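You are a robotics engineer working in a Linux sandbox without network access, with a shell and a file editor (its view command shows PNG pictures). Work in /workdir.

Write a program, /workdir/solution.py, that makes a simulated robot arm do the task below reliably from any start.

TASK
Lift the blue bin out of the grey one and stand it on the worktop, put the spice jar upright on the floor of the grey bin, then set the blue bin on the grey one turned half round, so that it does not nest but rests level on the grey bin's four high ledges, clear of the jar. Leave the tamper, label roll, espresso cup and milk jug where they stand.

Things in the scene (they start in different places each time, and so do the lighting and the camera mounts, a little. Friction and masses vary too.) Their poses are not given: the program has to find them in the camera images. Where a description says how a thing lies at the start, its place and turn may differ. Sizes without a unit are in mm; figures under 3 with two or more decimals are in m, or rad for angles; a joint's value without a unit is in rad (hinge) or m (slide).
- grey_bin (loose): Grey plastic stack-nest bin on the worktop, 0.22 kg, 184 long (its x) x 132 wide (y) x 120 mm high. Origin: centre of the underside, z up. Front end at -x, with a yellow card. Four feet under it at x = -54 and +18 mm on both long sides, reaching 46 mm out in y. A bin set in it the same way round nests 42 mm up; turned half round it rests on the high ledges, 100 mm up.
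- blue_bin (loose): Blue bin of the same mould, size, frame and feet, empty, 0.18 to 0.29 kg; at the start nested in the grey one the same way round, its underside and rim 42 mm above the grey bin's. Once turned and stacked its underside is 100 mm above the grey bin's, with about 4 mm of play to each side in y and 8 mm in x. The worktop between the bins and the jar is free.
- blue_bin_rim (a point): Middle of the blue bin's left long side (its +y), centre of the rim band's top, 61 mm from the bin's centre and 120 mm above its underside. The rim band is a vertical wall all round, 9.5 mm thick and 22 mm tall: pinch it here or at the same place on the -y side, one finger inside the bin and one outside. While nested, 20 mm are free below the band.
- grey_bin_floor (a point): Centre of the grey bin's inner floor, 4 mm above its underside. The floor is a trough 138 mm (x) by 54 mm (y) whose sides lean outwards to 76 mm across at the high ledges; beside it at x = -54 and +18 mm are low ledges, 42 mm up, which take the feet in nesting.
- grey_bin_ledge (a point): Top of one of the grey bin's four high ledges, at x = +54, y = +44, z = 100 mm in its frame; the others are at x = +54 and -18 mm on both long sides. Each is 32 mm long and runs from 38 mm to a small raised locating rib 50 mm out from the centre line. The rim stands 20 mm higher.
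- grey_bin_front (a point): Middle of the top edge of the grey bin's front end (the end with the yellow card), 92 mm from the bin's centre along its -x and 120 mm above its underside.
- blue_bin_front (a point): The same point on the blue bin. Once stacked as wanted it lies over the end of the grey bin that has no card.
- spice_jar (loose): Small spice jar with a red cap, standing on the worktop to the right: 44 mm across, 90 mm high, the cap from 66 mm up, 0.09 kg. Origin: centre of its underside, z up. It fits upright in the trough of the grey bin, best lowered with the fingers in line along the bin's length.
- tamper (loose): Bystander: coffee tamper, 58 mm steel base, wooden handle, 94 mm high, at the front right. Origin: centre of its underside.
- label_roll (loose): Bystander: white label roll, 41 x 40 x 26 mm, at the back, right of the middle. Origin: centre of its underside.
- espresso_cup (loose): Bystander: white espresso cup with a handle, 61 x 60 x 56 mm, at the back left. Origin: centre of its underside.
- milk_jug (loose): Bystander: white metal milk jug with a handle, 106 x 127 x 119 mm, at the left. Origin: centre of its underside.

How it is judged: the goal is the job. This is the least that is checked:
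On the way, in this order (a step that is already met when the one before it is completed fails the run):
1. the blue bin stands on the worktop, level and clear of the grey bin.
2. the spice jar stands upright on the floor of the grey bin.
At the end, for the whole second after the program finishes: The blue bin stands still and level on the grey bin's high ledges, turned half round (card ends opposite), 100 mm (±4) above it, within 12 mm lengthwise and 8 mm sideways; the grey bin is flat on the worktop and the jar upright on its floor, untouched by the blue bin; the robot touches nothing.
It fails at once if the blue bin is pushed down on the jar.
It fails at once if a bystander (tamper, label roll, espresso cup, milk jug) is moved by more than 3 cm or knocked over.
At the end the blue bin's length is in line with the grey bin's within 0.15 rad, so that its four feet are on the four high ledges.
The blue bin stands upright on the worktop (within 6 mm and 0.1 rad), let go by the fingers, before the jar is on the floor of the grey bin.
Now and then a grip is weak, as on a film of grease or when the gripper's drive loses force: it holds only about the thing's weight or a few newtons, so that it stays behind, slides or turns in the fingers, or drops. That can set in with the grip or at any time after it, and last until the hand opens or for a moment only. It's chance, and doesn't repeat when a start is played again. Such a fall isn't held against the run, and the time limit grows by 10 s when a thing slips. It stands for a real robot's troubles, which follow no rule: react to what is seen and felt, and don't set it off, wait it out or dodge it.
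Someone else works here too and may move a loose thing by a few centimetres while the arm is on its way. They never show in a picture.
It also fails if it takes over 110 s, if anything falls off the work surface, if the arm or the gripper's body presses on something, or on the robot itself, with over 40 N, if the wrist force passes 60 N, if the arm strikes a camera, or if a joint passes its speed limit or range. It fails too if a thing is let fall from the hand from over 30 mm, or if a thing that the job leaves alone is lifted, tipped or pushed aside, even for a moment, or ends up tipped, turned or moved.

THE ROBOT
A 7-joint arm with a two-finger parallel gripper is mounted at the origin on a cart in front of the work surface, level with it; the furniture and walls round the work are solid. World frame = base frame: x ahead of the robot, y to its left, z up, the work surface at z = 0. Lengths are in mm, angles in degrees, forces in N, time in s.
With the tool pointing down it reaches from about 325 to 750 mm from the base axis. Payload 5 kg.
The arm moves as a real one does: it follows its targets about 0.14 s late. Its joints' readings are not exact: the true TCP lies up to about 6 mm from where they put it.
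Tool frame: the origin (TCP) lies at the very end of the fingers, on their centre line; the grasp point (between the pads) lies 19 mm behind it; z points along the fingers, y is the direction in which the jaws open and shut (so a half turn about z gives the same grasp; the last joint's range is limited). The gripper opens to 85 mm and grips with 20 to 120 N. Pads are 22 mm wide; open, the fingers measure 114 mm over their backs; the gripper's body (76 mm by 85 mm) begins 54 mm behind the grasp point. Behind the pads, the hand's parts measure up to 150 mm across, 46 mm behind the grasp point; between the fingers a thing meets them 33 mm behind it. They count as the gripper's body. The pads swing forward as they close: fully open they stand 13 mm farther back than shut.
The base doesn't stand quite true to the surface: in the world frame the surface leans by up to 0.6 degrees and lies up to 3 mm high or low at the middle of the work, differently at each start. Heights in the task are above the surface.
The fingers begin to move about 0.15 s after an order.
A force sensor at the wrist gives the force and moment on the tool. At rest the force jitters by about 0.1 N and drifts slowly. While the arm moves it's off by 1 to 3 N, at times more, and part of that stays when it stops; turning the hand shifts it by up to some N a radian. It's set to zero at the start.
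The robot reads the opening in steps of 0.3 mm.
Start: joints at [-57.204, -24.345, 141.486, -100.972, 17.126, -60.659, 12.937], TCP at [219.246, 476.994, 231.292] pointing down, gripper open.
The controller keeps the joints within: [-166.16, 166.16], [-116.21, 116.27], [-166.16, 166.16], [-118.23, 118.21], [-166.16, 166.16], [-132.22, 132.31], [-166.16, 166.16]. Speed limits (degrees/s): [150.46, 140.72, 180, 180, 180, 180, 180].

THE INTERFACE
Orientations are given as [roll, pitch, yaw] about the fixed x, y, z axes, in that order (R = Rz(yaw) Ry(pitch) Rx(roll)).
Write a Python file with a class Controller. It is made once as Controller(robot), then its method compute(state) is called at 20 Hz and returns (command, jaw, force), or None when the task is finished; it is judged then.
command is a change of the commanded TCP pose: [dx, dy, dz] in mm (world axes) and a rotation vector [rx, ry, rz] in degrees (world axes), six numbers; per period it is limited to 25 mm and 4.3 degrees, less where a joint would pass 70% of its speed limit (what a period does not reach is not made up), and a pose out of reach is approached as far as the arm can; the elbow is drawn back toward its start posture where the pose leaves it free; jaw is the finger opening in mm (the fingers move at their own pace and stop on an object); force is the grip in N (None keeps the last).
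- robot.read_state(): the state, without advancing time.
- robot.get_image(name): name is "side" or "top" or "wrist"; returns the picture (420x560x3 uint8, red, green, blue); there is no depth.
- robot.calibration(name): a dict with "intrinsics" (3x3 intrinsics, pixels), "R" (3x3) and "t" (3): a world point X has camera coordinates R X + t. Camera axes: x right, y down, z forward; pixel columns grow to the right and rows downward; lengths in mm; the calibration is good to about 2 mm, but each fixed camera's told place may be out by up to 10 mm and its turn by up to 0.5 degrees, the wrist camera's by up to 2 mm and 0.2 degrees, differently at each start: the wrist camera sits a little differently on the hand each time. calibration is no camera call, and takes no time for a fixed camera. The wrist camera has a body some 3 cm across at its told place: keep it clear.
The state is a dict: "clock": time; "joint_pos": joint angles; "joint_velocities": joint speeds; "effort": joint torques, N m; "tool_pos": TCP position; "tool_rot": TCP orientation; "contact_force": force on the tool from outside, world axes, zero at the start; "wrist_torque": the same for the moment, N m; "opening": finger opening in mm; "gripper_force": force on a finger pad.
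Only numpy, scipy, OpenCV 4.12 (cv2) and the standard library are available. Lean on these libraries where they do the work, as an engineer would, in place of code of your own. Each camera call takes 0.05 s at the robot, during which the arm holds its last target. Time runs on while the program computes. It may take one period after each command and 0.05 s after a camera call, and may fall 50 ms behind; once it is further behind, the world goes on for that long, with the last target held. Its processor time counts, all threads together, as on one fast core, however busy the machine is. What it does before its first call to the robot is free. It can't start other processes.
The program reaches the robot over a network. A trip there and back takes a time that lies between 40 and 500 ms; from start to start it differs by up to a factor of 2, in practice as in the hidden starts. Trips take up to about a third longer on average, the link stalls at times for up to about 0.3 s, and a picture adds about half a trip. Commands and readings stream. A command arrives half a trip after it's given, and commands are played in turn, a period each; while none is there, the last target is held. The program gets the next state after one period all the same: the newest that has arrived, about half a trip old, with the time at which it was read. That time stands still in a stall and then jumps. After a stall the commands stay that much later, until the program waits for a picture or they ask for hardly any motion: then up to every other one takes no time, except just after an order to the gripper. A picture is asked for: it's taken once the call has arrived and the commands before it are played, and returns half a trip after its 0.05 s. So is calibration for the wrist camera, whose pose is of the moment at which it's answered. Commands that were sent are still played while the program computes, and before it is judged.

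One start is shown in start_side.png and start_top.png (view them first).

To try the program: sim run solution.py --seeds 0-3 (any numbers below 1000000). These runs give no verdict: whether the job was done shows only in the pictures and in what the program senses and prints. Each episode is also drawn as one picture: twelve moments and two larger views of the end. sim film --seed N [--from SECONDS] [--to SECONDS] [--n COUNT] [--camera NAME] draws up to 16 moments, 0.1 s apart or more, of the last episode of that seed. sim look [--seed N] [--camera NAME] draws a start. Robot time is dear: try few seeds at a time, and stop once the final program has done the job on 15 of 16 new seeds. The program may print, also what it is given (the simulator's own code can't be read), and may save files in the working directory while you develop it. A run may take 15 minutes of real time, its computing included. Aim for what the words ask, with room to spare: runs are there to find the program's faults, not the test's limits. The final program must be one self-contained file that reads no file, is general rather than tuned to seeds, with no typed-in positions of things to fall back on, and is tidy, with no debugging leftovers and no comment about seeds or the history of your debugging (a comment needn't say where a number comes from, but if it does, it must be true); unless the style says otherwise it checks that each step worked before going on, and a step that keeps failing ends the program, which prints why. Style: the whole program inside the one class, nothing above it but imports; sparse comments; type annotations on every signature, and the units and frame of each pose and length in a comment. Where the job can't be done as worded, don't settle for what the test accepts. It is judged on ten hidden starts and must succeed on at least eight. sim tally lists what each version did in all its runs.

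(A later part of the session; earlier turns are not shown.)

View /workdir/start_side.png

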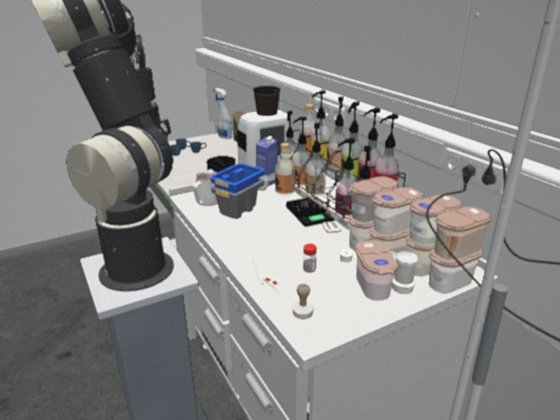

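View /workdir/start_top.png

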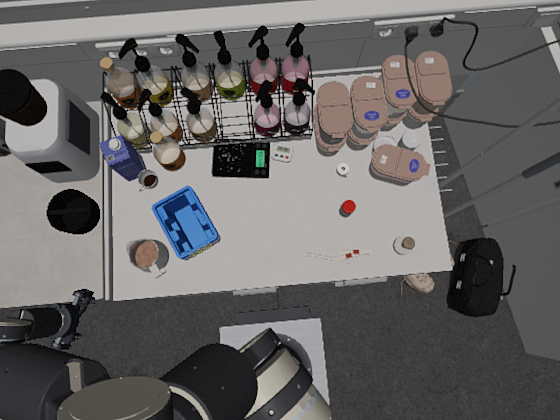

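```bash
cd /workdir && cat solution.py | sed -n 1,560p
```

```bash
cd /workdir && cat solution.py | sed -n '561,$p'
```

```bash
cd /workdir && time sim run solution.py --seeds 25,48,43,65
```

```text
from typing import Any, Callable, Generator

import cv2
import numpy as np
from scipy.optimize import least_squares
from scipy.spatial.transform import Rotation


class Controller:
    """Parks the blue bin, puts the jar in the grey bin and stacks the blue bin on it, turned half round.

    Lengths are in mm, angles in degrees, forces in N, times in s. A pose is [x, y, z, yaw, tilt_x, tilt_y]:
    turned by yaw about z, then by the rotation vector (tilt_x, tilt_y, 0) in its own axes. Poses and heights are
    in the world frame unless said otherwise; "held" is the pose of the thing gripped, in the hand frame.
    The hand frame is the tool frame flipped about its x: origin at the TCP, x to the camera, z up the arm.
    """

    Steps = Generator[np.ndarray, None, Any]
    View = dict[str, Any]

    # Bin frame, mm.
    HALF, FLOOR_HALF, BASE_HALF = np.array([92.0, 66.0]), np.array([69.0, 27.0]), np.array([74.0, 46.0])
    RIM_Z, NEST_Z, LEDGE_Z, FLOOR_Z = 120.0, 42.0, 100.0, 4.0
    BAND, BAND_Z, EDGE_Z = 9.5, 98.0, 118.5  # the band's thickness, its foot, and the outline of its rounded top
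    PINCH_X, PINCH_Y, PINCH_Z = 14.0, 61.25, 105.0  # between the ribs, where the inner finger can go deepest
    # Jar frame, mm.
    JAR_R, JAR_H, CAP_TOP_R, JAR_GRIP_Z = 22.0, 90.0, 20.7, 56.0
    # Jaw openings, mm, and grips, N.
    BIN_JAW, JAR_JAW, BIN_GRIP, JAR_GRIP = 36.0, 70.0, 80.0, 40.0
    # Hand yaw less the TCP's bearing from the base, degrees, that keeps the last joint in range.
    YAW_RANGE = (-122.0, 158.0)
    # TCP distances from the base, mm: nearer than ELBOW_ROOM the elbow may be at its limit.
    ELBOW_ROOM, REACH = 486.0, 750.0
    WRIST_Z = 373.0  # the wrist's centre in the hand frame, mm
    # Obstacle map: world x, y of cell (0, 0), mm; cell size, mm; rows (x) and columns (y).
    MAP_ORIGIN, MAP_CELL, MAP_SHAPE = np.array([150.0, -750.0]), 4.0, (175, 340)
    TRIES = 4

    def __init__(self, robot: Any) -> None:
        self.robot = robot
        self.state: dict[str, Any] = {}
        self.target = np.zeros(6)  # commanded hand pose
        self.jaw, self.grip = 85.0, self.BIN_GRIP
        self.gripped: float | None = None  # opening on the thing held, mm
        self.firm, self.load = 0.0, 0.0  # pad force and upward wrist force at the last picture, N
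        self.blue, self.grey, self.jar = np.zeros(6), np.zeros(6), np.zeros(6)  # latest poses
        self.nested, self.jar_in = True, False
        self.jostled = False  # whether the blue bin may have struck the grey one
        self.mount = np.eye(4)  # wrist camera in the hand frame, mm
        self.intrinsics = np.eye(3)
        # Maps of the distance (mm) to anything on the worktop, and to anything bulky but the jar.
        self.clearance, self.bulky_clearance = np.zeros(self.MAP_SHAPE), np.zeros(self.MAP_SHAPE)
        self.steps = self.run()

    def compute(self, state: dict[str, Any]) -> tuple[np.ndarray, float, float] | None:
        self.state = state
        try:
            command = next(self.steps, None)
        except RuntimeError as error:
            self.say(f"giving up: {error}")
            return None
        return None if command is None else (command, self.jaw, self.grip)

    def say(self, text: str) -> None:
        print(f"{self.state['clock']:5.1f} s  {text}")

    # Geometry

    @staticmethod
    def frame(pose: np.ndarray) -> np.ndarray:
        """The 4x4 transform of a pose."""
        c, s = np.cos(np.radians(pose[3])), np.sin(np.radians(pose[3]))
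        matrix = np.eye(4)
        matrix[:3, :3] = [[c, -s, 0], [s, c, 0], [0, 0, 1]] @ cv2.Rodrigues(np.radians([pose[4], pose[5], 0.0]))[0]
        matrix[:3, 3] = pose[:3]
        return matrix

    def pose_of(self, matrix: np.ndarray, near_yaw: float) -> np.ndarray:
        """The pose of a 4x4 transform, its yaw within half a turn of near_yaw."""
        up = matrix[:3, 2]
        axis = np.array([-up[1], up[0], 0.0])
        sine = np.linalg.norm(axis)
        tilt = axis * np.arctan2(sine, up[2]) / max(sine, 1e-12)
        flat = cv2.Rodrigues(-tilt)[0] @ matrix[:3, :3]
        yaw = near_yaw + self.wrap(np.degrees(np.arctan2(flat[1, 0], flat[0, 0])) - near_yaw)
        return np.r_[matrix[:3, 3], yaw, np.degrees(tilt @ flat)[:2]]

    @staticmethod
    def wrap(angle: Any, period: float = 360.0) -> Any:
        return (angle + period / 2) % period - period / 2

    @staticmethod
    def apply(matrix: np.ndarray, points: Any) -> np.ndarray:
        return np.asarray(points, float) @ matrix[:3, :3].T + matrix[:3, 3]

    def shifted(self, pose: np.ndarray, x: float = 0.0, y: float = 0.0, z: float = 0.0) -> np.ndarray:
        """The pose moved along its own axes, mm."""
        return np.r_[self.apply(self.frame(pose), [x, y, z]), pose[3:]]

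    @staticmethod
    def at_height(pose: np.ndarray, z: float) -> np.ndarray:
        """The pose at world height z, mm."""
        return np.r_[pose[:2], z, pose[3:]]

    @staticmethod
    def level(pose: np.ndarray) -> np.ndarray:
        return np.r_[pose[:4], 0.0, 0.0]

    def level_bin(self, pose: np.ndarray) -> np.ndarray:
        """A bin's pose levelled about its rim, which is what the pictures place best."""
        return self.shifted(self.level(self.shifted(pose, z=self.RIM_Z)), z=-self.RIM_Z)

    @staticmethod
    def nudged(pose: np.ndarray, x: float = 0.0, y: float = 0.0, z: float = 0.0) -> np.ndarray:
        """The pose moved level along its own heading (x) and to its left (y), and straight up (z), mm."""
        c, s = np.cos(np.radians(pose[3])), np.sin(np.radians(pose[3]))
        return pose + [c * x - s * y, s * x + c * y, z, 0, 0, 0]

    @staticmethod
    def tilt(pose: np.ndarray) -> float:
        return float(np.hypot(pose[4], pose[5]))

    def hand(self) -> np.ndarray:
        """The hand pose as last read."""
        matrix = np.eye(4)
        matrix[:3, :3] = Rotation.from_euler("xyz", self.state["tool_rot"], degrees=True).as_matrix() * [1, -1, -1]
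        matrix[:3, 3] = self.state["tool_pos"]
        return self.pose_of(matrix, self.target[3])

    def in_range(self, pose: np.ndarray) -> np.ndarray | None:
        """The hand pose with its yaw unwound into the wrist's range, or None if it has no such yaw."""
        bearing = np.degrees(np.arctan2(pose[1], pose[0]))
        middle = bearing + np.mean(self.YAW_RANGE)
        yaw = middle + self.wrap(pose[3] - middle)
        return np.r_[pose[:3], yaw, pose[4:]] if self.YAW_RANGE[0] <= yaw - bearing <= self.YAW_RANGE[1] else None

    def roomy(self, pose: np.ndarray) -> np.ndarray:
        """The hand pose, raised by up to 60 mm where that keeps the elbow off its limit."""
        needed = 10.0 + np.sqrt(max(self.ELBOW_ROOM ** 2 - np.sum(self.wrist(pose) ** 2), 0.0))
        return self.at_height(pose, np.clip(needed, pose[2], pose[2] + 60.0))

    def wrist(self, pose: np.ndarray) -> np.ndarray:
        """World x, y (mm) of the wrist's centre."""
        return self.shifted(pose, z=self.WRIST_Z)[:2]

    @staticmethod
    def room_on_right(wrist: np.ndarray) -> np.ndarray:
        """How much farther right (mm) the wrist's centre (world x, y, mm) may go before the first joint's limit."""
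        return wrist[..., 1] + 335.0 - 0.3 * np.maximum(wrist[..., 0] - 490.0, 0.0)

    def pinch(self, bin_pose: np.ndarray, turned: bool) -> np.ndarray:
        """The hand pose on the rim with the bin to the hand's right; turned: the camera is over the card end."""
        matrix = self.frame(bin_pose) @ self.frame(np.array([self.PINCH_X, 0, 0, 180.0 * turned, 0, 0]))
        return self.shifted(self.pose_of(matrix, 0.0), 0.0, self.PINCH_Y, self.PINCH_Z)

    def relative(self, pose: np.ndarray, base: np.ndarray, near_yaw: float = 0.0) -> np.ndarray:
        """The pose in the frame of the base pose."""
        return self.pose_of(np.linalg.inv(self.frame(base)) @ self.frame(pose), near_yaw)

    def hand_for(self, goal: np.ndarray, held: np.ndarray) -> np.ndarray:
        """The hand pose that brings a thing held at that pose (hand frame) to the goal (world)."""
        return self.pose_of(self.frame(goal) @ np.linalg.inv(self.frame(held)), self.target[3])

    # Pictures

    @staticmethod
    def extrinsics(told: dict[str, np.ndarray]) -> np.ndarray:
        return np.vstack([np.c_[told["R"], told["t"]], [0, 0, 0, 1]])

    @staticmethod
    def make_view(image: np.ndarray, intrinsics: np.ndarray, extrinsics: np.ndarray) -> View:
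        """P projects world mm to pixels, eye is the camera's place (world, mm), open marks what is not hidden."""
        return {"image": image.astype(np.float32), "P": intrinsics @ extrinsics[:3],
                "eye": np.linalg.inv(extrinsics)[:3, 3], "open": np.ones(image.shape[:2], np.uint8)}

    def fixed_view(self, name: str) -> View:
        told = self.robot.calibration(name)
        return self.make_view(self.robot.get_image(name), told["intrinsics"], self.extrinsics(told))

    def look(self, tolerance: float = 6.0) -> Steps:
        """A wrist picture, taken once the hand is within tolerance (mm) of its target if it can get there."""
        reached, image = yield from self.settle(tolerance, self.robot.get_image)
        hand = self.frame(self.hand())
        view = self.make_view(image, self.intrinsics, np.linalg.inv(hand @ self.mount))
        view["hand"], view["reached"] = self.hand(), reached
        self.firm, self.load = self.state["gripper_force"], self.state["contact_force"][2]
        gap = self.state["opening"] / 2
        for side in (-1, 1):
            # Boxes round a finger and its linkage: hand frame, mm.
            for half_x, ys, zs in ((13, (gap - 2, gap + 12), (-1, 50)), (19, (0, gap + 34), (50, 100))):
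                corners = [(x, side * y, z) for x in (-half_x, half_x) for y in ys for z in zs]
                self.hide(view, self.apply(hand, corners))
        return view

    def hide(self, view: View, points: np.ndarray) -> None:
        cv2.fillConvexPoly(view["open"], cv2.convexHull(self.project(view, points).astype(np.int32)), 0)

    @staticmethod
    def project(view: View, points: np.ndarray) -> np.ndarray:
        pixels = points @ view["P"][:, :3].T + view["P"][:, 3]
        return pixels[..., :2] / np.maximum(pixels[..., 2:], 1.0)

    @staticmethod
    def unproject(view: View, pixels: np.ndarray, z: float) -> np.ndarray:
        """World x, y (mm) where the pixels' rays meet the height z (mm)."""
        homography = view["P"] @ np.array([[1, 0, 0], [0, 1, 0], [0, 0, z], [0, 0, 1.0]])
        return cv2.perspectiveTransform(np.reshape(pixels, (-1, 1, 2)).astype(float), np.linalg.inv(homography))[:, 0]

    @staticmethod
    def rectify(view: View, image: np.ndarray, plane: np.ndarray, corner: Any, cell: float,
                shape: tuple[int, int]) -> np.ndarray:
        """The image on the xy plane of a frame: rows along x, columns along y, from corner (mm) in cells (mm)."""
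        grid = np.array([[0, cell, corner[0]], [cell, 0, corner[1]], [0, 0, 0], [0, 0, 1.0]])
        return cv2.warpPerspective(image, view["P"] @ plane @ grid, shape[::-1],
                                   flags=cv2.INTER_LINEAR | cv2.WARP_INVERSE_MAP)

    @staticmethod
    def sample(image: np.ndarray, pixels: np.ndarray) -> np.ndarray:
        return cv2.remap(image, pixels.astype(np.float32), None, cv2.INTER_LINEAR)

    @staticmethod
    def blue_mask(view: View) -> np.ndarray:
        red, green, blue = cv2.split(cv2.GaussianBlur(view["image"], (3, 3), 0))
        return ((blue - red > 0.3 * blue + 6) & (green - red > 0.2 * (blue - red)) & (blue > green)).astype(np.uint8)

    @staticmethod
    def outlines(mask: np.ndarray) -> list[np.ndarray]:
        mask = cv2.morphologyEx(mask.astype(np.uint8), cv2.MORPH_OPEN, np.ones((3, 3), np.uint8))
        contours = cv2.findContours(mask, cv2.RETR_EXTERNAL, cv2.CHAIN_APPROX_NONE)[0]
        return [contour[:, 0] for contour in contours if len(contour) >= 16]

    def red_outlines(self, view: View) -> list[np.ndarray]:
        """Outlines of red patches, each cut at half its own full redness."""
        red, green, blue = cv2.split(view["image"])
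        redness = cv2.GaussianBlur(red - np.maximum(green, blue) - np.abs(green - blue), (3, 3), 0.6)
        found = []
        for rough in self.outlines((redness > 20) & (redness > 0.25 * red)):
            patch = cv2.fillPoly(np.zeros(redness.shape, np.uint8), [rough], 1) > 0
            full = np.percentile(redness[patch], 80)
            parts = self.outlines(patch & (redness > full / 2))
            if full > 40 and parts:
                found.append(max(parts, key=len))
        return found

    # Finding the bins

    def spot_blue(self, view: View, z: float) -> np.ndarray | None:
        """Rough pose of the blue bin from its outline, taking its underside to be at height z (mm)."""
        best, best_error = None, 70.0
        for blob in self.outlines(self.blue_mask(view)):
            centre, size, angle = cv2.minAreaRect(self.unproject(view, blob, z + self.RIM_Z).astype(np.float32))
            error = abs(max(size) - 2 * self.HALF[0]) + abs(min(size) - 2 * self.HALF[1])
            if error < best_error:
                yaw = self.wrap(angle + 90.0 * (size[0] < size[1]), 180.0)
                best, best_error = np.r_[centre, z, yaw, 0.0, 0.0], error
        return best

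    def shading(self, view: View, colour: str) -> tuple[np.ndarray, np.ndarray]:
        """An image in which that bin's rim is bright, and the mask of where it may be used."""
        red, green, blue = cv2.split(view["image"])
        if colour == "blue":
            return blue - red, view["open"]
        covered = cv2.dilate(self.blue_mask(view), np.ones((5, 5), np.uint8))
        return (red + green + blue) / 3, view["open"] & (1 - covered)

    def search_rim(self, view: View, colour: str, guess: np.ndarray) -> np.ndarray:
        """The bin pose within 70 mm and 24 degrees of the guess whose rim lies best on the picture's edges."""
        shade, usable = self.shading(view, colour)
        shade = cv2.GaussianBlur(shade, (0, 0), 1.0)
        usable = usable.astype(np.float32)
        cell, reach = 2.0, 35
        half = np.round(self.HALF / cell).astype(int)
        band = round(self.BAND / cell)
        shape = tuple(int(n) for n in 2 * (half + reach) + 1)
        best, best_score = guess, -np.inf
        for turn in np.arange(-24.0, 25.0, 3.0):
            pose = guess + [0, 0, 0, turn, 0, 0]
            plane = self.frame(self.shifted(pose, z=self.RIM_Z))
            flat, seen = (self.rectify(view, image, plane, -(half + reach) * cell, cell, shape)
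                          for image in (shade, usable))
            seen = cv2.erode(seen, np.ones((3, 3), np.uint8))
            score = np.zeros((2 * reach + 1, 2 * reach + 1), np.float32)
            for axis in (0, 1):
                slope = np.gradient(flat, axis=axis)
                slope *= seen / (np.abs(slope) + 8.0)
                length = int(2 * half[1 - axis] - 12 + 1)
< truncated lines 287-320 >
...w: View, colour: str, guess: np.ndarray, z_spread: float, tilt_spread: float,
                reaches: tuple[float, ...] = (5.0, 3.0, 2.0)) -> tuple[np.ndarray | None, int]:
        """The bin pose fitted to edges sought within each of the reaches (mm) in turn, and how many points agree.

        The spreads (mm, degrees) say how well the guess's height and tilt are known. No pose if it fits badly.
        """
        shade, usable = self.shading(view, colour)
        shade = cv2.GaussianBlur(shade, (0, 0), 0.7)
        rim = prior = self.shifted(guess, z=self.RIM_Z)
        weights = 3.0 / np.array([100, 100, z_spread, 100, tilt_spread, tilt_spread])
        for reach in reaches:
            matrix = self.frame(rim)
            lift = np.array([0, 0, self.RIM_Z])
            points, normals, on_rim = self.bin_edges(self.apply(np.linalg.inv(matrix), view["eye"]) + lift)
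            points = points - lift
            offsets = np.arange(-reach - 0.5, reach + 0.6, 0.25)
            lines = self.project(view, self.apply(matrix, points[:, None] + normals[:, None] * offsets[:, None]))
            visible = self.sample(usable, lines).min(axis=1) > 0
            fall = -np.gradient(self.sample(shade, lines), 0.25, axis=1)
            if colour == "grey":
                fall[on_rim] = np.abs(fall[on_rim])
            fall = cv2.GaussianBlur(fall, (7, 1), 1.5)
            peak = fall.argmax(axis=1)
            found = visible & (peak > 0) & (peak < len(offsets) - 1) & (fall.max(axis=1) > 3.0)
            if (found & on_rim).sum() < 20:
                return None, 0
            model, edges = points[found], lines[found, peak[found]]
            along = (self.project(view, self.apply(matrix, model + np.cross(normals[found], [0, 0, 1])))
                     - self.project(view, self.apply(matrix, model)))
            across = along[:, ::-1] * [1, -1] / np.linalg.norm(along, axis=1, keepdims=True)

            def residuals(pose: np.ndarray) -> np.ndarray:
                misses = np.sum((self.project(view, self.apply(self.frame(pose), model)) - edges) * across, axis=1)
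                return np.r_[misses / np.sqrt(1 + np.abs(misses)), (pose - prior) * weights]

            rim = least_squares(residuals, rim, method="lm", max_nfev=60, xtol=1e-5, ftol=1e-4).x
        agree = np.abs(residuals(rim)[:-6]) < 1.0
        on_ends = np.abs(normals[found][agree & on_rim[found], 0]) > 0.5
        if len(on_ends) < 0.6 * (visible & on_rim).sum() or on_ends.sum() < 6 or (~on_ends).sum() < 12:
            return None, 0
        return self.shifted(rim, z=-self.RIM_Z), int(agree.sum())

    def find_bin(self, view: View, colour: str, guess: np.ndarray, z_spread: float = 10.0,
                 tilt_spread: float = 3.0) -> np.ndarray | None:
        return self.fit_bin(view, colour, self.search_rim(view, colour, guess), z_spread, tilt_spread)[0]

    def fit_fallen_blue(self, view: View, outline: np.ndarray) -> np.ndarray | None:
        """Pose, but for a half turn, of the blue bin with that outline, which may lean but not lie on its side."""
        angles = np.radians(np.arange(0, 360, 10))
        ring = np.c_[np.cos(angles), np.sin(angles)]
        rim = np.c_[np.sign(ring + 1e-6) * (self.HALF - 12) + 12 * ring, np.zeros(len(ring))]
        band = np.vstack([rim, rim - [0, 0, self.RIM_Z - self.BAND_Z]])
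        extent = (outline @ ring.T).max(axis=0)
        centre, size, angle = cv2.minAreaRect(self.unproject(view, outline, 160.0).astype(np.float32))

        def residuals(pose: np.ndarray) -> np.ndarray:
            return (self.project(view, self.apply(self.frame(pose), band)) @ ring.T).max(axis=0) - extent

        best, best_count = None, 140
        for tilt in [(0.0, 0.0), *(25.0 * ring[::6])]:
            start = np.r_[centre, 160.0, angle + 90.0 * (size[0] < size[1]), tilt]
            rough = least_squares(residuals, start, loss="cauchy", f_scale=2.0, max_nfev=25).x
            pose, count = self.fit_bin(view, "blue", self.shifted(rough, z=-self.RIM_Z), 50.0, 30.0, (8, 5, 3, 2))
            if count > best_count:
                best, best_count = pose, count
        return best

    def right_way_round(self, view: View, blue: np.ndarray, doubt: float) -> np.ndarray:
        """The pose, turned half round if the high ledges then lie on patches brighter by that share."""
        shade, usable = self.shading(view, "blue")
        xs = np.r_[np.arange(-30, -5, 3), np.arange(42, 70, 3)]
        ledges = np.array([[(x, y, self.LEDGE_Z) for x in xs] for y in (-47, -44, -41, 41, 44, 47)])
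        brightness = []
        for points in (ledges, ledges * [-1, -1, 1]):
            pixels = self.project(view, self.apply(self.frame(blue), points))
            seen = self.sample(usable, pixels) > 0
            brightness.append(self.sample(shade, pixels)[seen].sum() / max(seen.sum(), 1))
        if brightness[1] < (1 + doubt) * brightness[0]:
            return blue
        return np.r_[blue[:3], self.wrap(blue[3] + 180), -blue[4:]]

    def blue_in_hand(self, view: View, turned: bool) -> np.ndarray | None:
        """The held bin's pose in the hand frame, allowing that it has turned about the pinch."""
        nominal = np.linalg.inv(self.frame(self.pinch(np.zeros(6), turned)))
        best, best_count = None, 0
        for roll, pitch in [(0, 0), (8, 0), (16, 0), (0, 10), (0, -10), (0, 20), (0, -20), (10, 12), (10, -12)]:
            turn = self.frame(np.array([0, 0, 0, 0, roll, pitch]))
            guess = self.pose_of(self.frame(view["hand"]) @ turn @ nominal, 0.0)
            pose, count = self.fit_bin(view, "blue", guess, 5.0, 8.0, (8.0, 4.0, 2.0))
            if count > best_count:
                best, best_count = self.relative(pose, view["hand"], 180.0 * turned), count
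                if self.tilt(best) < 3.0 and roll == pitch == 0:
                    break
        return best

    # Finding the jar

    def find_jar(self, view: View, near: np.ndarray | None, z: float) -> np.ndarray | None:
        """Pose of the upright jar whose underside is near height z (mm), from the top of its cap."""
        best, best_cost = None, np.inf
        angles = np.radians(np.arange(0, 360, 10))
        ring = np.c_[np.cos(angles), np.sin(angles)]
        top = np.c_[self.CAP_TOP_R * ring, np.full(len(ring), self.JAR_H)]
        for outline in self.red_outlines(view):
            flat = self.unproject(view, outline, z + self.JAR_H)
            size = cv2.minAreaRect(flat.astype(np.float32))[1]
            start = np.r_[flat.mean(axis=0), z]
            if not (28 < min(size) < 56 and max(size) < 68) or np.linalg.norm(start[:2]) > self.REACH:
                continue
            # Only the directions in which the cap's side cannot stick out.
            upper, lower = ((self.project(view, top + start - [0, 0, h]) @ ring.T).max(axis=0) for h in (0, 10))
            directions = ring[lower - upper < max(0.3, np.median(lower - upper) + 0.3)]
            extent = (outline @ directions.T).max(axis=0) + 0.2

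            def residuals(place: np.ndarray) -> np.ndarray:
                misses = (self.project(view, top + place) @ directions.T).max(axis=0) - extent
                return np.r_[misses, (place[2] - z) / 4]

            fit = least_squares(residuals, start, method="lm", max_nfev=60)
            miss = np.sqrt(np.mean(fit.fun ** 2))
            cost = miss + (0.0 if near is None else np.linalg.norm(fit.x[:2] - near[:2]) / 50)
            if miss < 1.2 and cost < best_cost:
                best, best_cost = np.r_[fit.x, 0.0, 0.0, 0.0], cost
        return best

    # Planning

    def map_worktop(self, view: View) -> None:
        """Marks all that is not bare worktop, whose colour is taken between the bins and the jar."""
        smooth = cv2.GaussianBlur(view["image"], (3, 3), 0)
        between = np.linspace(self.blue[:3], self.jar[:3], 40)[16:36] * [1, 1, 0]
        seeds = self.project(view, between).round().astype(int)
        colours = smooth[seeds[:, 1], seeds[:, 0]]
        colour = np.median(colours, axis=0)
        edges = cv2.morphologyEx(smooth, cv2.MORPH_GRADIENT, np.ones((3, 3), np.uint8)).max(axis=2)
        bare = (np.abs(smooth / colour - 1).max(axis=2) < 0.22) & (edges < 0.07 * colour.mean())
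        labels = cv2.connectedComponents(bare.astype(np.uint8), connectivity=4)[1]
        worktop = np.bincount(labels[seeds[:, 1], seeds[:, 0]], minlength=2)[1:].argmax() + 1
        free = (labels == worktop).astype(np.uint8)

        def on_map(mask: np.ndarray, z: float) -> np.ndarray:
            return self.rectify(view, mask, self.frame(np.array([0, 0, z, 0, 0, 0])), self.MAP_ORIGIN,
                                self.MAP_CELL, self.MAP_SHAPE)

        self.clearance = cv2.distanceTransform(on_map(free, 0.0), cv2.DIST_L2, 5) * self.MAP_CELL
        # Thin marks are flat litter; the jar is no obstacle to its own grasp.
        bulky = cv2.morphologyEx(1 - on_map(free, 60.0), cv2.MORPH_OPEN,
                                 cv2.getStructuringElement(cv2.MORPH_ELLIPSE, (9, 9)))
        cv2.circle(bulky, self.cells(self.jar[:2])[::-1].tolist(), round(2 * self.JAR_R / self.MAP_CELL), 0, -1)
        self.bulky_clearance = cv2.distanceTransform(1 - bulky, cv2.DIST_L2, 5) * self.MAP_CELL

    def cells(self, points: np.ndarray) -> np.ndarray:
        """Map rows and columns of world x, y (mm)."""
        cells = np.round((points - self.MAP_ORIGIN) / self.MAP_CELL).astype(int)
        return np.clip(cells, 0, np.array(self.MAP_SHAPE) - 1)

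    def read_map(self, grid: np.ndarray, points: np.ndarray) -> np.ndarray:
        cells = self.cells(points)
        return grid[cells[..., 0], cells[..., 1]]

    def footprint(self, pose: np.ndarray, half: np.ndarray) -> np.ndarray:
        """World x, y (mm) of a grid over a rectangle with those half sides (mm) at the pose."""
        grid = [(x, y, 0) for x in np.linspace(-1, 1, 9) for y in np.linspace(-1, 1, 7)]
        return self.apply(self.frame(pose), grid * np.r_[half, 0])[:, :2]

    def gap_to(self, bin_pose: np.ndarray, points: np.ndarray) -> np.ndarray:
        """Distance (mm) of world x, y points from a bin's outline."""
        local = (points - bin_pose[:2]) @ self.frame(self.level(bin_pose))[:2, :2]
        return np.linalg.norm(np.maximum(np.abs(local) - self.HALF, 0), axis=-1)

    def stacked_pose(self) -> np.ndarray:
        return self.grey + [0, 0, self.LEDGE_Z, 180, 0, 0]

    def pinch_sides(self, bin_pose: np.ndarray) -> list[bool]:
        """The values of turned with which the bin can be pinched at that pose, the easier one first."""
        ways = []
        for turned in (False, True):
            grasp = self.in_range(self.pinch(bin_pose, turned))
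            if grasp is None:
                continue
            outer_finger = self.apply(self.frame(grasp), [(x, y, 0) for x in (-11, 11) for y in (20, 32)])
            if grasp[2] > self.grey[2] + self.RIM_Z + 8 or self.gap_to(self.grey, outer_finger[:, :2]).min() > 2:
                cramped = np.linalg.norm(np.r_[self.wrist(grasp), grasp[2] - 10.0]) < self.ELBOW_ROOM - 8
                ways.append((cramped, abs(grasp[3] - np.degrees(np.arctan2(grasp[1], grasp[0])) - 10), turned))
        return [turned for cramped, _, turned in sorted(ways) if cramped == min(ways)[0]]

    def parking_place(self, turned: bool) -> np.ndarray:
        """A clear pose for the blue bin, pinched that way, from which it can be pinched again for stacking."""
        places = np.mgrid[0:self.REACH:10, -self.REACH:self.REACH:10].reshape(2, -1).T  # world x, y, mm
        places = places[self.read_map(self.clearance, places) > self.HALF[1]]
        stacking = self.pinch_sides(self.stacked_pose())[0]
        best, best_score = None, -np.inf
        for yaw in np.arange(-180.0, 180.0, 10.0):
            pose = np.array([0, 0, self.grey[2], yaw, 0, 0])
            rim, base = (places[:, None] + self.footprint(pose, half) for half in (self.HALF, self.BASE_HALF))
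            gaps = [self.read_map(self.clearance, base) + 10, self.gap_to(self.grey, rim)]
            if not self.jar_in:
                gaps.append(np.linalg.norm(rim - self.jar[:2], axis=-1) - self.JAR_R - 15)
            gap = np.min(gaps, axis=(0, 2))
            score = np.minimum(gap, 60.0) - 0.08 * np.linalg.norm(places - self.grey[:2], axis=1)
            score[gap < 22] = -np.inf
            for grasp in (self.pinch(pose, turned), self.pinch(pose, stacking)):
                hands = places + grasp[:2]
                bearing = np.degrees(np.arctan2(hands[:, 1], hands[:, 0]))
                spare = np.ptp(self.YAW_RANGE) / 2 - np.abs(self.wrap(grasp[3] - bearing - np.mean(self.YAW_RANGE)))
                radius = np.linalg.norm(hands, axis=1)
                score -= 0.5 * np.maximum(25 - spare, 0) + 0.3 * np.maximum(self.ELBOW_ROOM + 5 - radius, 0)
                score[(spare < 8) | (radius < self.ELBOW_ROOM - 8) | (radius > self.REACH - 50)] = -np.inf
                score[self.room_on_right(hands) < 25] = -np.inf
            if score.max(initial=-np.inf) > best_score:
                best, best_score = np.r_[places[score.argmax()], pose[2:]], score.max()
        if best is None:
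            raise RuntimeError("no free place on the worktop for the blue bin")
        return best

    def jar_grasp(self) -> np.ndarray:
        """The hand pose on the jar that leaves fingers and camera the most room.

        Far to the right the hand leans about its jaws' axis, so that the wrist stays within the first joint's range.
        """
        # Balls (hand frame x, y, z and radius, mm) for the fingers, their linkage and the camera, which rides high.
        balls = np.array([[0, 42, 10, 14], [0, -42, 10, 14], [0, 62, 65, 8], [0, -62, 65, 8], [85, -9, 141, 0]], float)
        best, best_score = None, -np.inf
        for yaw in np.arange(-180.0, 180.0, 10.0):
            upright = self.in_range(np.r_[self.jar[:2], self.jar[2] + self.JAR_GRIP_Z, yaw, 0, 0])
            if upright is None:
                continue
            for lean in np.arange(0.0, 21.0, 2.0):
                grasp = upright + [0, 0, 0.5 * max(lean - 6, 0), 0, 0, lean * np.sign(np.sin(np.radians(yaw)))]
                room = self.room_on_right(self.wrist(grasp))
                if room >= 0:
                    break
            centres = self.apply(self.frame(grasp), balls[:, :3])[:, :2]
            gaps = self.read_map(self.bulky_clearance, centres)
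            gaps[:4] = np.minimum(gaps[:4], self.gap_to(self.blue, centres[:4]))
            gaps -= balls[:, 3]
            score = min(gaps[:4].min(), 35.0) + 0.5 * min(gaps[4], 40.0) + 2 * min(room, 0) - lean
            score -= 0.04 * (abs(grasp[3] - self.target[3]) + abs(grasp[3] - self.grey[3] - 90))
            if room < 60:
                # The elbow swings out here, which uses up the last joint's range at one end.
                score -= max(grasp[3] - 60, 0) + 0.5 * max(self.ELBOW_ROOM - np.linalg.norm(self.wrist(grasp)), 0)
```

```text
            if score > best_score:
                best, best_score = grasp, score
        return best

    def jar_drop(self, grey: np.ndarray, lean: float) -> np.ndarray:
        """The hand pose, leaning as gripped and with the fingers along the trough, at the jar's spot on the floor."""
        poses = [self.in_range(self.level(self.shifted(grey, x, 0, self.FLOOR_Z)) + [0, 0, 0, turn, 0, lean])
                 for x in (0, 18, -18) for turn in (90, -90)]

        def ease(pose: np.ndarray) -> float:
            turn = abs(pose[3] - np.degrees(np.arctan2(pose[1], pose[0])) - 10)
            cramped = max(self.ELBOW_ROOM - np.linalg.norm(self.wrist(pose)), 0)
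            detour = abs(pose[3] - self.target[3]) + np.linalg.norm(pose[:2] - grey[:2])
            return -cramped - max(turn - 115, 0) - 0.05 * detour

        return max((pose for pose in poses if pose is not None), key=ease)

    # Motion

    def wait(self, periods: int) -> Steps:
        for _ in range(periods):
            yield np.zeros(6)

    def command(self, pose: np.ndarray) -> np.ndarray:
        turn = self.frame(pose)[:3, :3] @ self.frame(self.target)[:3, :3].T
        step = np.r_[pose[:3] - self.target[:3], Rotation.from_matrix(turn).as_rotvec(degrees=True)]
        self.target = pose
        return step

    def lost(self) -> bool:
        return self.gripped is not None and self.state["opening"] < 0.6 * self.gripped

    def slipping(self) -> bool:
        return self.lost() or (self.gripped is not None and self.state["gripper_force"] < 0.8 * self.firm - 3)

    def move(self, *poses: np.ndarray, speed: float = 260.0, pivot: float = 0.0, limit: float = np.inf) -> Steps:
        """Goes through the hand poses at speed (mm/s), turning about the point at pivot (hand frame y, mm).

        Returns False, having stopped, if the thing held slips or the force changes by more than limit.
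        """
        corners = [self.shifted(pose, y=pivot) for pose in (self.target, *poses)]
        track = [corners[0]]
        for start, end in zip(corners, corners[1:]):
            seconds = max(np.linalg.norm(end[:3] - start[:3]) / speed, np.linalg.norm(end[3:] - start[3:]) / 70.0)
            track.extend(np.linspace(start, end, int(np.ceil(seconds * 20)) + 1)[1:])
        ramp = np.convolve(np.ones(6), np.ones(4)) / 24
        padded = np.pad(track, ((len(ramp) - 2, len(ramp) - 1), (0, 0)), mode="edge")
        force = np.array(self.state["contact_force"])
        for pose in np.lib.stride_tricks.sliding_window_view(padded, len(ramp), axis=0) @ ramp:
            if self.slipping() or np.linalg.norm(self.state["contact_force"] - force) > limit:
                return False
            yield self.command(self.shifted(pose, y=-pivot))
        return True

    def travel(self, pose: np.ndarray, height: float, pivot: float = 0.0) -> Steps:
        """Goes to the hand pose, crossing at no less than height (world z, mm) and not cutting close to the base."""
        start, end = (self.at_height(end, max(height, end[2])) for end in (self.target, pose))
        middle = self.shifted((self.shifted(start, y=pivot) + self.shifted(end, y=pivot)) / 2, y=-pivot)
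        radius = min(np.linalg.norm(start[:2]), np.linalg.norm(end[:2]), self.ELBOW_ROOM)
        middle[:2] *= max(1.0, radius / np.linalg.norm(middle[:2]))
        return (yield from self.move(start, self.roomy(middle), end, pose, pivot=pivot))

    def settle(self, tolerance: float, call: Callable[[str], Any]) -> Steps:
        """Brings the hand within tolerance (mm) of its target, making up what the arm's controller left out.

        The wrist camera call returns once all commands are played. Returns whether the hand is there, and its answer.
        """
        goal, last, corrections = self.target, None, 0
        for _ in range(6):
            yield from self.wait(7 if last is None else 3)
            answer = call("wrist")
            self.state = self.robot.read_state()
            error = (self.hand() - goal) * [1, 1, 1, 3, 3, 3]
            if np.abs(error).max() < tolerance:
                return True, answer
            if np.abs(error).max() < 8 and (last is None or np.abs(error - last).max() > 0.6):
                last = error
                continue
            self.target, last, corrections = self.hand(), None, corrections + 1
            if corrections > 2:
                break
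            yield from self.move(goal, speed=100.0)
        return False, answer

    def lower(self, pose: np.ndarray) -> Steps:
        """Goes down to the hand pose, slowly at the end; backs off and returns False if something is in the way."""
        near = self.nudged(pose, z=9.0) if self.gripped else self.shifted(pose, z=9.0)
        down = self.target[2] < near[2] + 3 or (yield from self.move(near, speed=130.0, limit=14.0))
        if down and (yield from self.move(pose, speed=35.0, limit=10.0)):
            return True
        yield self.command(self.at_height(self.target, max(self.target[2], self.hand()[2]) + 3))
        return False

    def touch_down(self, pose: np.ndarray, margin: float) -> Steps:
        """Lowers the thing held until it is felt to stand, or until the hand is well below the pose.

        Contact is expected within margin (mm) of the hand pose. Returns False if it had to stop on the way there.
        """
        if not (yield from self.lower(self.nudged(pose, z=margin))):
            return False
        yield from self.wait(7)
        self.robot.calibration("wrist")  # returns once all commands are played
        self.state = self.robot.read_state()
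        force = min(self.state["contact_force"][2], self.load + 0.5)
        offset = np.clip(self.hand()[2] - self.target[2], -0.2, 0.3)
        for _ in range(160):
            z = self.hand()[2] - offset
            if self.state["contact_force"][2] - force > 2.5:
                yield self.command(self.at_height(self.target, z + 0.1))
                break
            if self.lost() or z < pose[2] - margin - 1.5:
                break
            # Contact is stiff and readings are late, so the target never leads the reading by much.
            yield self.command(self.at_height(self.target, min(self.target[2], max(self.target[2] - 0.2, z - 0.6))))
        return self.hand()[2] < pose[2] + margin + 5

    def set_jaw(self, opening: float) -> Steps:
        """Moves the fingers towards the opening (mm) and waits until they stand."""
        self.gripped, self.jaw = None, opening
        start, history = self.state["opening"], []
        for _ in range(50):
            yield np.zeros(6)
            now = self.state["opening"]
            history.append((self.state["clock"], now))
            earlier = [past for clock, past in history if clock < self.state["clock"] - 0.12]
            if abs(now - opening) < 3 or (abs(now - start) > 3 and earlier and abs(now - earlier[-1]) < 0.4):
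                return

    def close_on(self, width: float, grip: float) -> Steps:
        """Grips a thing of that width (mm); False if it is not between the fingers or the grip is feeble."""
        self.grip = grip
        yield from self.wait(3)
        yield from self.set_jaw(0.0)
        if not -4.5 < self.state["opening"] - width < 2.0 or self.state["gripper_force"] < 0.3 * grip:
            return False
        self.gripped, self.firm = self.state["opening"], self.state["gripper_force"]
        return True

    def let_go(self, opening: float, rise: float) -> Steps:
        """Opens the fingers (mm) and draws them back by rise (mm)."""
        yield from self.set_jaw(opening)
        yield from self.move(self.shifted(self.target, z=rise), speed=150.0)

    def look_down_on(self, place: np.ndarray, height: float) -> Steps:
        """A picture round the world x, y place (mm), with the TCP at that height (mm) and the fingers open."""
        self.gripped, self.jaw = None, 85.0
        yield from self.move(self.at_height(self.target, max(self.target[2], 300.0)))
        bearing = np.degrees(np.arctan2(place[1], place[0]))
        yaw = np.clip(self.target[3], bearing - 100.0, bearing + 120.0)
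        pose = self.shifted(np.r_[place[:2], height, yaw, 0.0, 0.0], x=-35.0)
        yield from self.travel(self.roomy(pose), 300.0)
        return (yield from self.look())

    # The blue bin

    def seek_blue(self, place: np.ndarray) -> Steps:
        """Finds the blue bin after it fell near the world x, y place (mm)."""
        for height in (330.0, 330.0, 400.0, 330.0):
            view = yield from self.look_down_on(place, height)
            outline = max(self.outlines(self.blue_mask(view)), key=cv2.contourArea, default=None)
            if outline is None:
                place = (self.grey[:2] + self.blue[:2]) / 2
                continue
            centre = self.unproject(view, outline, 140.0).mean(axis=0)
            blue = self.fit_fallen_blue(view, outline)
            if blue is not None and self.tilt(blue) < 30:
                self.blue = self.right_way_round(view, blue, 0.0)
                return
            place = centre
        raise RuntimeError("the blue bin is out of sight or lies on its side")

    def pinch_blue(self, turned: bool) -> np.ndarray | None:
        return self.in_range(self.pinch(self.level_bin(self.blue) if self.tilt(self.blue) < 2 else self.blue, turned))

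    def watch_blue(self, turned: bool) -> Steps:
        """Updates the blue bin's pose from above that pinch."""
        self.jaw = self.BIN_JAW
        grasp = self.pinch_blue(turned)
        hover = self.roomy(self.shifted(self.target if grasp is None else grasp, -15.0, -15.0, 105.0))
        yield from self.travel(hover, min(hover[2], self.grey[2] + 260.0))
        view = yield from self.look(4.0)
        blue = self.find_bin(view, "blue", self.blue)
        if blue is None:
            yield from self.seek_blue(self.blue[:2])
        else:
            self.blue = self.right_way_round(view, blue, 0.1)
        if self.nested:
            self.grey = self.nudged(self.level_bin(self.blue), z=-self.NEST_Z)

    def pick_blue(self, turned: bool) -> Steps:
        """Pinches the blue bin and lifts it a little. Returns its pose in the hand, or what went wrong."""
        grasp = self.pinch_blue(turned)
        self.jaw = self.BIN_JAW
        yield from self.travel(self.shifted(grasp, z=34.0), grasp[2] + 50.0)
        view = yield from self.look(1.8)
        blue = self.find_bin(view, "blue", self.blue, 1.0, 0.5)
        if not view["reached"]:
            return "the hand does not reach the blue bin"
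        if blue is None:
            return "the blue bin is not where it was"
        shift, self.blue = np.linalg.norm(blue[:2] - self.blue[:2]), blue
        grasp = self.pinch_blue(turned)
        if shift > 8 or grasp is None:
            return "the blue bin has moved"
        if not (yield from self.lower(grasp)):
            yield from self.let_go(self.BIN_JAW, 34.0)
            return "the fingers met something at the blue bin"
        if not (yield from self.close_on(self.BAND, self.BIN_GRIP)):
            yield from self.let_go(self.BIN_JAW, 34.0)
            return "no firm grip on the blue bin"
        lifted = yield from self.move(self.nudged(grasp, z=12.0), speed=60.0)
        held = self.blue_in_hand((yield from self.look()), turned) if lifted else None
        if not self.sits_well(held) or abs(held[2] + self.PINCH_Z) > 5 or self.firm < 0.7 * self.grip:
            self.gripped = None
            yield from self.move(self.at_height(grasp, min(self.target[2], grasp[2] + 8.0)))
            yield from self.let_go(self.BIN_JAW, 34.0)
            return "the blue bin slid in the fingers"
        return held

    def sits_well(self, held: np.ndarray | None) -> bool:
        return held is not None and self.tilt(held) < 5 and not self.lost()

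    def hang(self, held: np.ndarray | None) -> float:
        """How far (mm) the held bin's lowest corner is below the TCP of a level hand."""
        if held is None:
            return self.PINCH_Z + 25.0
        corners = [(x, y, 0) for x in (-1, 1) for y in (-1, 1)] * np.r_[self.BASE_HALF, 0]
        return -self.apply(self.frame(held), corners)[:, 2].min()

    def crossing_height(self, held: np.ndarray | None) -> float:
        """World z (mm) of the TCP at which the held bin clears the grey one."""
        return self.grey[2] + self.RIM_Z + self.hang(held) + 26.0

    def carry_blue(self, pose: np.ndarray, held: np.ndarray | None, press_on: bool) -> Steps:
        """Takes the held bin to the hand pose, over whatever lies between.

        False if it is lost on the way or, unless told to press on, if the grip weakens.
        """
        if press_on:
            self.firm = 0.0
        if np.linalg.norm((pose - self.target)[[0, 1, 3]]) < 5:
            return (yield from self.move(pose))
        height = self.crossing_height(held)
        clear = self.at_height(self.target, max(self.target[2], height - 10.0 + 2 * self.tilt(self.target)))
        if clear[2] > self.target[2] + 1 and not (yield from self.move(clear, speed=220.0)):
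            return False
        return (yield from self.travel(pose, height, -self.PINCH_Y))

    def seat_blue(self, goal: np.ndarray, held: np.ndarray | None, turned: bool, margin: float) -> Steps:
        """Lowers the held bin on to the goal pose, known to margin (mm) in height, and lets go. False if it did not."""
        for _ in range(self.TRIES):
            if not self.sits_well(held):
                break
            if (yield from self.touch_down(self.hand_for(goal, held), margin)):
                yield from self.release_blue(goal, turned)
                return True
            held = self.blue_in_hand((yield from self.look(2.5)), turned)
        return False

    def release_blue(self, place: np.ndarray, turned: bool) -> Steps:
        self.blue = place
        yield from self.set_jaw(self.BIN_JAW)
        yield from self.watch_blue(turned)

    def dropped_blue(self) -> Steps:
        self.jostled = True
        self.nested = False
        yield from self.seek_blue(self.shifted(self.hand(), y=-self.PINCH_Y)[:2])
        return "the blue bin slipped out of the fingers"

    def stand_blue(self, place: np.ndarray, turned: bool, held: np.ndarray | None) -> Steps:
        """Stands the held bin on the worktop at that pose. Returns what went wrong, or None."""
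        self.nested = False
        grasp = self.in_range(self.pinch(place, turned))
        for _ in range(self.TRIES):
            if (yield from self.carry_blue(self.at_height(grasp, place[2] + self.hang(held) + 34.0), held, True)):
                held = self.blue_in_hand((yield from self.look(2.5)), turned)
            if self.lost():
                return (yield from self.dropped_blue())
            if self.sits_well(held):
                if (yield from self.seat_blue(place, held, turned, 5.0)):
                    return None
            # Hanging askew, it is let go with its lowest corner on the worktop and rights itself.
            elif (yield from self.touch_down(self.at_height(grasp, place[2] + self.hang(held)), 5.0)):
                self.jostled = True
                yield from self.release_blue(place, turned)
                return None
        raise RuntimeError("the blue bin cannot be put down")

    def is_parked(self) -> bool:
        return (abs(self.blue[2] - self.grey[2]) < 10 and self.tilt(self.blue) < 3
                and self.gap_to(self.grey, self.footprint(self.blue, self.HALF)).min() > 12)

    def is_stacked(self) -> bool:
        x, y, z, yaw = self.relative(self.level_bin(self.blue), self.stacked_pose())[:4]
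        return abs(x) < 8 and abs(y) < 5 and abs(z) < 3.5 and abs(yaw) < 4 and self.tilt(self.blue) < 2.4

    def any_pinch(self) -> bool:
        ways = self.pinch_sides(self.blue)
        if not ways:
            raise RuntimeError("the hand cannot get at the blue bin's rim")
        return ways[0]

    def move_blue_aside(self) -> Steps:
        """Takes the blue bin, as just seen, to a free place. Returns what went wrong, or None."""
        turned = self.any_pinch()
        held = yield from self.pick_blue(turned)
        if isinstance(held, str):
            return held
        return (yield from self.stand_blue(self.parking_place(turned), turned, held))

    def park_blue(self) -> Steps:
        if self.jostled and self.is_parked():
            yield from self.check_grey()
        if self.is_parked():
            return None
        yield from self.watch_blue(self.any_pinch())
        trouble = yield from self.move_blue_aside()
        return trouble or (None if self.is_parked() else "the blue bin does not stand clear and level")

    def stacking_pinch(self) -> bool | None:
        """How to pinch the blue bin so as to take it straight on to the grey one, if that is to be done."""
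        if self.jostled and not self.is_parked():
            return None
        ways = [turned for turned in self.pinch_sides(self.stacked_pose()) if turned in self.pinch_sides(self.blue)]
        return ways[0] if ways else None

    def check_grey(self) -> Steps:
        """Finds the grey bin afresh and, once the jar is in it, makes sure that it still stands."""
        for _ in range(self.TRIES):
            view = yield from self.look_down_on(self.grey[:2], 260.0)
            grey = self.find_bin(view, "grey", self.grey)
            if grey is not None and self.note_grey(grey) < 30:
                break
        else:
            raise RuntimeError("the grey bin is not to be found")
        self.jostled = False
        if self.jar_in and self.find_jar(view, self.grey, self.grey[2] + self.FLOOR_Z) is None:
            raise RuntimeError("the jar has been knocked over in the grey bin")

    def note_grey(self, grey: np.ndarray, trust: float = 0.0) -> float:
        """Takes on a new sighting of the grey bin, its height with that weight. Returns how far it moved, mm."""
        grey = self.at_height(self.level_bin(grey), self.grey[2] + trust * (grey[2] - self.grey[2]))
        shift, self.grey = float(np.linalg.norm(grey[:2] - self.grey[:2])), grey
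        return shift

    def stack_blue(self) -> Steps:
        if self.is_stacked():
            return None
        if self.jostled and self.is_parked():
            yield from self.check_grey()
        turned = self.stacking_pinch()
        yield from self.watch_blue(self.any_pinch() if turned is None else turned)
        turned = self.stacking_pinch()
        if turned is None:
            return (yield from self.move_blue_aside()) or "the blue bin had to be stood down for another pinch"
        held = yield from self.pick_blue(turned)
        if isinstance(held, str):
            return held
        start = self.target
        # Held back and to the right (hand frame, mm), the bin leaves the grey one's left side and far end in view.
        for back, aside in ((-34.0, -33.0), (-28.0, -70.0), (-34.0, -45.0), (-15.0, -95.0)):
            over = self.at_height(self.in_range(self.pinch(self.stacked_pose(), turned)), self.crossing_height(held))
            over = self.shifted(over, back, aside)
            if not (yield from self.carry_blue(over, held, False)) and not self.lost():
                # The grip is weakening: make for the nearer support.
                if self.is_parked() and np.linalg.norm(self.target - start) < np.linalg.norm(self.target - over) + 140:
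                    trouble = yield from self.stand_blue(self.level_bin(self.blue), turned, held)
                    return trouble or "the grip on the blue bin weakened"
                yield from self.carry_blue(over, held, True)
            if self.lost():
                break
            view = yield from self.look(1.5)
            held = self.blue_in_hand(view, turned)
            grey = self.find_bin(view, "grey", self.grey, 1.0, 0.5)
            shift = np.inf if grey is None else self.note_grey(grey, 1.0)
            if not self.sits_well(held):
                self.jostled = True
                break
            if shift > 10:
                continue
            grasp = self.hand_for(self.stacked_pose(), held)
            if not (yield from self.move(self.nudged(grasp, z=36.0), speed=110.0)):
                continue
            if (yield from self.seat_blue(self.stacked_pose(), held, turned, 3.0)):
                return None if self.is_stacked() else "the blue bin does not rest level on the ledges"
            held, self.jostled = None, True
            break
        if self.lost():
            return (yield from self.dropped_blue())
        trouble = yield from self.stand_blue(self.parking_place(turned), turned, held)
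        return trouble or "the blue bin could not be brought on to the ledges"

    # The jar

    def jar_is_in(self) -> bool:
        x, y, z = self.relative(self.jar, self.grey)[:3]
        return abs(x) < self.FLOOR_HALF[0] - 15 and abs(y) < 10 and abs(z - self.FLOOR_Z) < 9

    def seek_jar(self, place: np.ndarray) -> Steps:
        """Finds the jar after it fell near the world x, y place (mm)."""
        for spot in (place, self.jar[:2], self.grey[:2]):
            view = yield from self.look_down_on(spot, 300.0)
            jar = self.find_jar(view, None, self.grey[2])
            if jar is not None and abs(jar[2] - self.grey[2]) < 14:
                self.jar = jar
                if self.jar_is_in() or self.gap_to(self.grey, jar[:2]) > 0:
                    return
        raise RuntimeError("the jar has fallen over or is out of sight")

    def pick_jar(self) -> Steps:
        """Grips the jar by its cap and lifts it a little. Returns its pose in the hand, or what went wrong."""
        self.jaw = self.JAR_JAW
        grasp = self.jar_grasp()
        yield from self.travel(self.nudged(grasp, x=-20.0, z=120.0), self.grey[2] + self.RIM_Z + 50.0)
        jar = self.find_jar((yield from self.look(12.0)), self.jar, self.blue[2])
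        if jar is None:
            yield from self.seek_jar(self.jar[:2])
            return "the jar is not where it was"
        shift, self.jar = jar - self.jar, jar
        grasp = self.jar_grasp() if np.linalg.norm(shift[:2]) > 15 else grasp + shift
        yield from self.travel(self.nudged(grasp, z=58.0), grasp[2] + 80.0)
        view = yield from self.look(2.5)
        jar = self.find_jar(view, self.jar, self.blue[2])
        if not view["reached"]:
            return "the hand does not reach the jar"
        if jar is None:
            return "the jar is not where it was"
        shift, self.jar = jar - self.jar, jar
        if np.linalg.norm(shift[:2]) > 8:
            return "the jar has moved"
        grasp = grasp + shift
        if not (yield from self.move(grasp, speed=80.0, limit=10.0)):
            yield from self.let_go(self.JAR_JAW, 58.0)
            return "the fingers met something at the jar"
        if not (yield from self.close_on(2 * self.JAR_R, self.JAR_GRIP)):
            yield from self.let_go(self.JAR_JAW, 58.0)
            return "no firm grip on the jar"
        lifted = yield from self.move(self.nudged(grasp, z=15.0), speed=80.0)
        depth = grasp[2] - jar[2]
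        held = self.jar_in_hand((yield from self.look()), depth) if lifted else None
        if self.lost() or held is None or abs(held[2] + depth) > 8 or self.firm < 0.7 * self.grip:
            self.gripped = None
            yield from self.move(self.at_height(grasp, min(self.target[2], grasp[2] + 11.0)))
            yield from self.let_go(self.JAR_JAW, 58.0)
            return "the jar slid in the fingers"
        return held

    def jar_in_hand(self, view: View, depth: float) -> np.ndarray | None:
        """The underside of the jar held about depth (mm) below the TCP, in the levelled hand frame, mm.

        The jar is then marked as hiding its part of the view.
        """
        jar = self.find_jar(view, view["hand"], view["hand"][2] - depth)
        if jar is None or np.linalg.norm(jar[:2] - view["hand"][:2]) > 15:
            return None
        box = [(x, y, z) for x in (-self.JAR_R, self.JAR_R) for y in (-self.JAR_R, self.JAR_R) for z in (0, self.JAR_H)]
        self.hide(view, self.apply(self.frame(np.r_[jar[:3], view["hand"][3], 0.0, 0.0]), box))
        return self.relative(jar, self.level(view["hand"]))[:3]

    def lower_jar(self, held: np.ndarray) -> Steps:
        """Takes the jar, held as jar_in_hand has it, to the grey bin's floor. False if it is lost on the way."""
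        lean = self.target[5] if abs(self.target[5]) > 1 else 0.0
        back, inside = 0.0, False
        for _ in range(2 * self.TRIES):
            height = self.grey[2] + self.RIM_Z - held[2] + 26.0
            over = self.nudged(self.at_height(self.jar_drop(self.grey, lean), height), x=back)
            if not inside:
                self.firm = 0.0  # should the grip weaken up here, pressing on is safer than stopping
                yield from self.travel(self.roomy(over), height)
            if self.lost():
                return False
            view = yield from self.look(3.0)
            now = self.jar_in_hand(view, -held[2])
            held = held - [0, 0, 6] if now is None else now
            if self.lost():
                return False
            if not inside:
                grey = self.find_bin(view, "grey", self.grey)
                if grey is None:
                    back -= 30.0
                if grey is None or self.note_grey(grey, 0.5) > 15:
                    continue
                drop = self.nudged(self.jar_drop(self.grey, lean), *-held)
                inside = yield from self.move(self.at_height(drop, height - 10.0), speed=130.0)
            drop[2] = self.grey[2] + self.FLOOR_Z - held[2]
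            if inside and (yield from self.touch_down(drop, 3.0)):
                return True
        raise RuntimeError("the jar cannot be brought into the grey bin")

    def put_jar(self) -> Steps:
        if self.jar_is_in():
            return None
        held = yield from self.pick_jar()
        if isinstance(held, str):
            return held
        if not (yield from self.lower_jar(held)):
            yield from self.seek_jar(self.hand()[:2])
            return "the jar slipped out of the fingers"
        yield from self.set_jaw(62.0)
        above = self.at_height(self.target, self.grey[2] + self.RIM_Z + 40.0)
        yield from self.move(above, self.roomy(self.nudged(self.level(above), x=-55.0, z=40.0)))
        view = yield from self.look(4.0)
        grey = self.find_bin(view, "grey", self.grey)
        jar = self.find_jar(view, self.grey, self.grey[2] + self.FLOOR_Z)
        if grey is not None:
            self.note_grey(grey)
        if jar is None:
            yield from self.seek_jar(self.grey[:2])
        else:
            self.jar = jar
        return None if self.jar_is_in() else "the jar does not stand on the grey bin's floor"

    # The job

    def survey(self) -> None:
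        self.target = self.hand()
        told = self.robot.calibration("wrist")
        self.state = self.robot.read_state()
        self.intrinsics = told["intrinsics"]
        self.mount = np.linalg.inv(self.extrinsics(told) @ self.frame(self.hand()))
        for _ in range(self.TRIES):
            view = self.fixed_view("top")
            blue, jar = self.spot_blue(view, self.NEST_Z), self.find_jar(view, None, 0.0)
            if blue is not None and jar is not None:
                self.blue, self.grey, self.jar = blue, self.at_height(blue, 0.0), self.at_height(jar, 0.0)
                self.map_worktop(view)
                return
        raise RuntimeError("the top camera does not show the blue bin and the jar")

    def insist(self, outcome: str, attempt: Callable[[], Steps]) -> Steps:
        """Repeats an attempt, which returns what went wrong or None, until it works."""
        for _ in range(self.TRIES + 2):
            trouble = yield from attempt()
            self.say(trouble or outcome)
            if trouble is None:
                return
        raise RuntimeError(f"still, after several tries, {trouble}")

    def run(self) -> Steps:
        self.survey()
        yield from self.insist("the blue bin stands on the worktop", self.park_blue)
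        yield from self.insist("the jar stands in the grey bin", self.put_jar)
        self.jar_in = True
        yield from self.insist("the blue bin rests on the ledges", self.stack_blue)
        x, y, z, yaw = self.relative(self.level_bin(self.blue), self.grey, 180.0)[:4]
        self.say(f"seen in the grey bin's frame: x {x:.1f}, y {y:.1f}, z {z:.1f} mm, turned {yaw:.1f} degrees")
```

```text
seed 25: ran (59.69 s, 0.17 s of it while the program computed)
  peaks (forces smoothed over 0.04 s; joint_speed as a share of its limit): {'wrist_N': 22.3, 'joint_speed': 0.5}
  printed:
     19.0 s  the blue bin stands on the worktop
     39.7 s  the jar stands in the grey bin
     58.3 s  the blue bin rests on the ledges
     58.3 s  seen in the grey bin's frame: x 0.6, y 1.0, z 99.7 mm, turned 180.2 degrees
seed 48: ran (58.93 s, 0.17 s of it while the program computed)
  peaks (forces smoothed over 0.04 s; joint_speed as a share of its limit): {'wrist_N': 20.95, 'joint_speed': 0.55}; upsets: ['spice_jar was moved 16 mm at 20.7 s']
  printed:
     19.3 s  the blue bin stands on the worktop
     38.3 s  the jar stands in the grey bin
     57.5 s  the blue bin rests on the ledges
     57.5 s  seen in the grey bin's frame: x 0.6, y 1.2, z 99.8 mm, turned 180.2 degrees
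seed 43: ran (53.31 s, 0.14 s of it while the program computed)
  peaks (forces smoothed over 0.04 s; joint_speed as a share of its limit): {'wrist_N': 16.89, 'joint_speed': 0.54}
  printed:
     17.1 s  the blue bin stands on the worktop
     33.6 s  the jar stands in the grey bin
     52.0 s  the blue bin rests on the ledges
     52.0 s  seen in the grey bin's frame: x 0.1, y 0.8, z 100.6 mm, turned 180.0 degrees
seed 65: ran (60.14 s, 0.23 s of it while the program computed)
  peaks (forces smoothed over 0.04 s; joint_speed as a share of its limit): {'wrist_N': 31.7, 'joint_speed': 0.65}; upsets: ['spice_jar was moved 23 mm at 21.0 s']
  printed:
     18.9 s  the blue bin stands on the worktop
     38.8 s  the jar stands in the grey bin
     58.8 s  the blue bin rests on the ledges
     58.8 s  seen in the grey bin's frame: x 0.2, y -1.0, z 99.9 mm, turned 179.8 degrees
seed 25 drawn, picture: /workdir/pics/film_25_25.png
seed 43 drawn, picture: /workdir/pics/film_25_43.png
seed 48 drawn, picture: /workdir/pics/film_25_48.png
seed 65 drawn, picture: /workdir/pics/film_25_65.png
4 run

real	1m1.614s
user	0m0.018s
sys	0m0.005s
```

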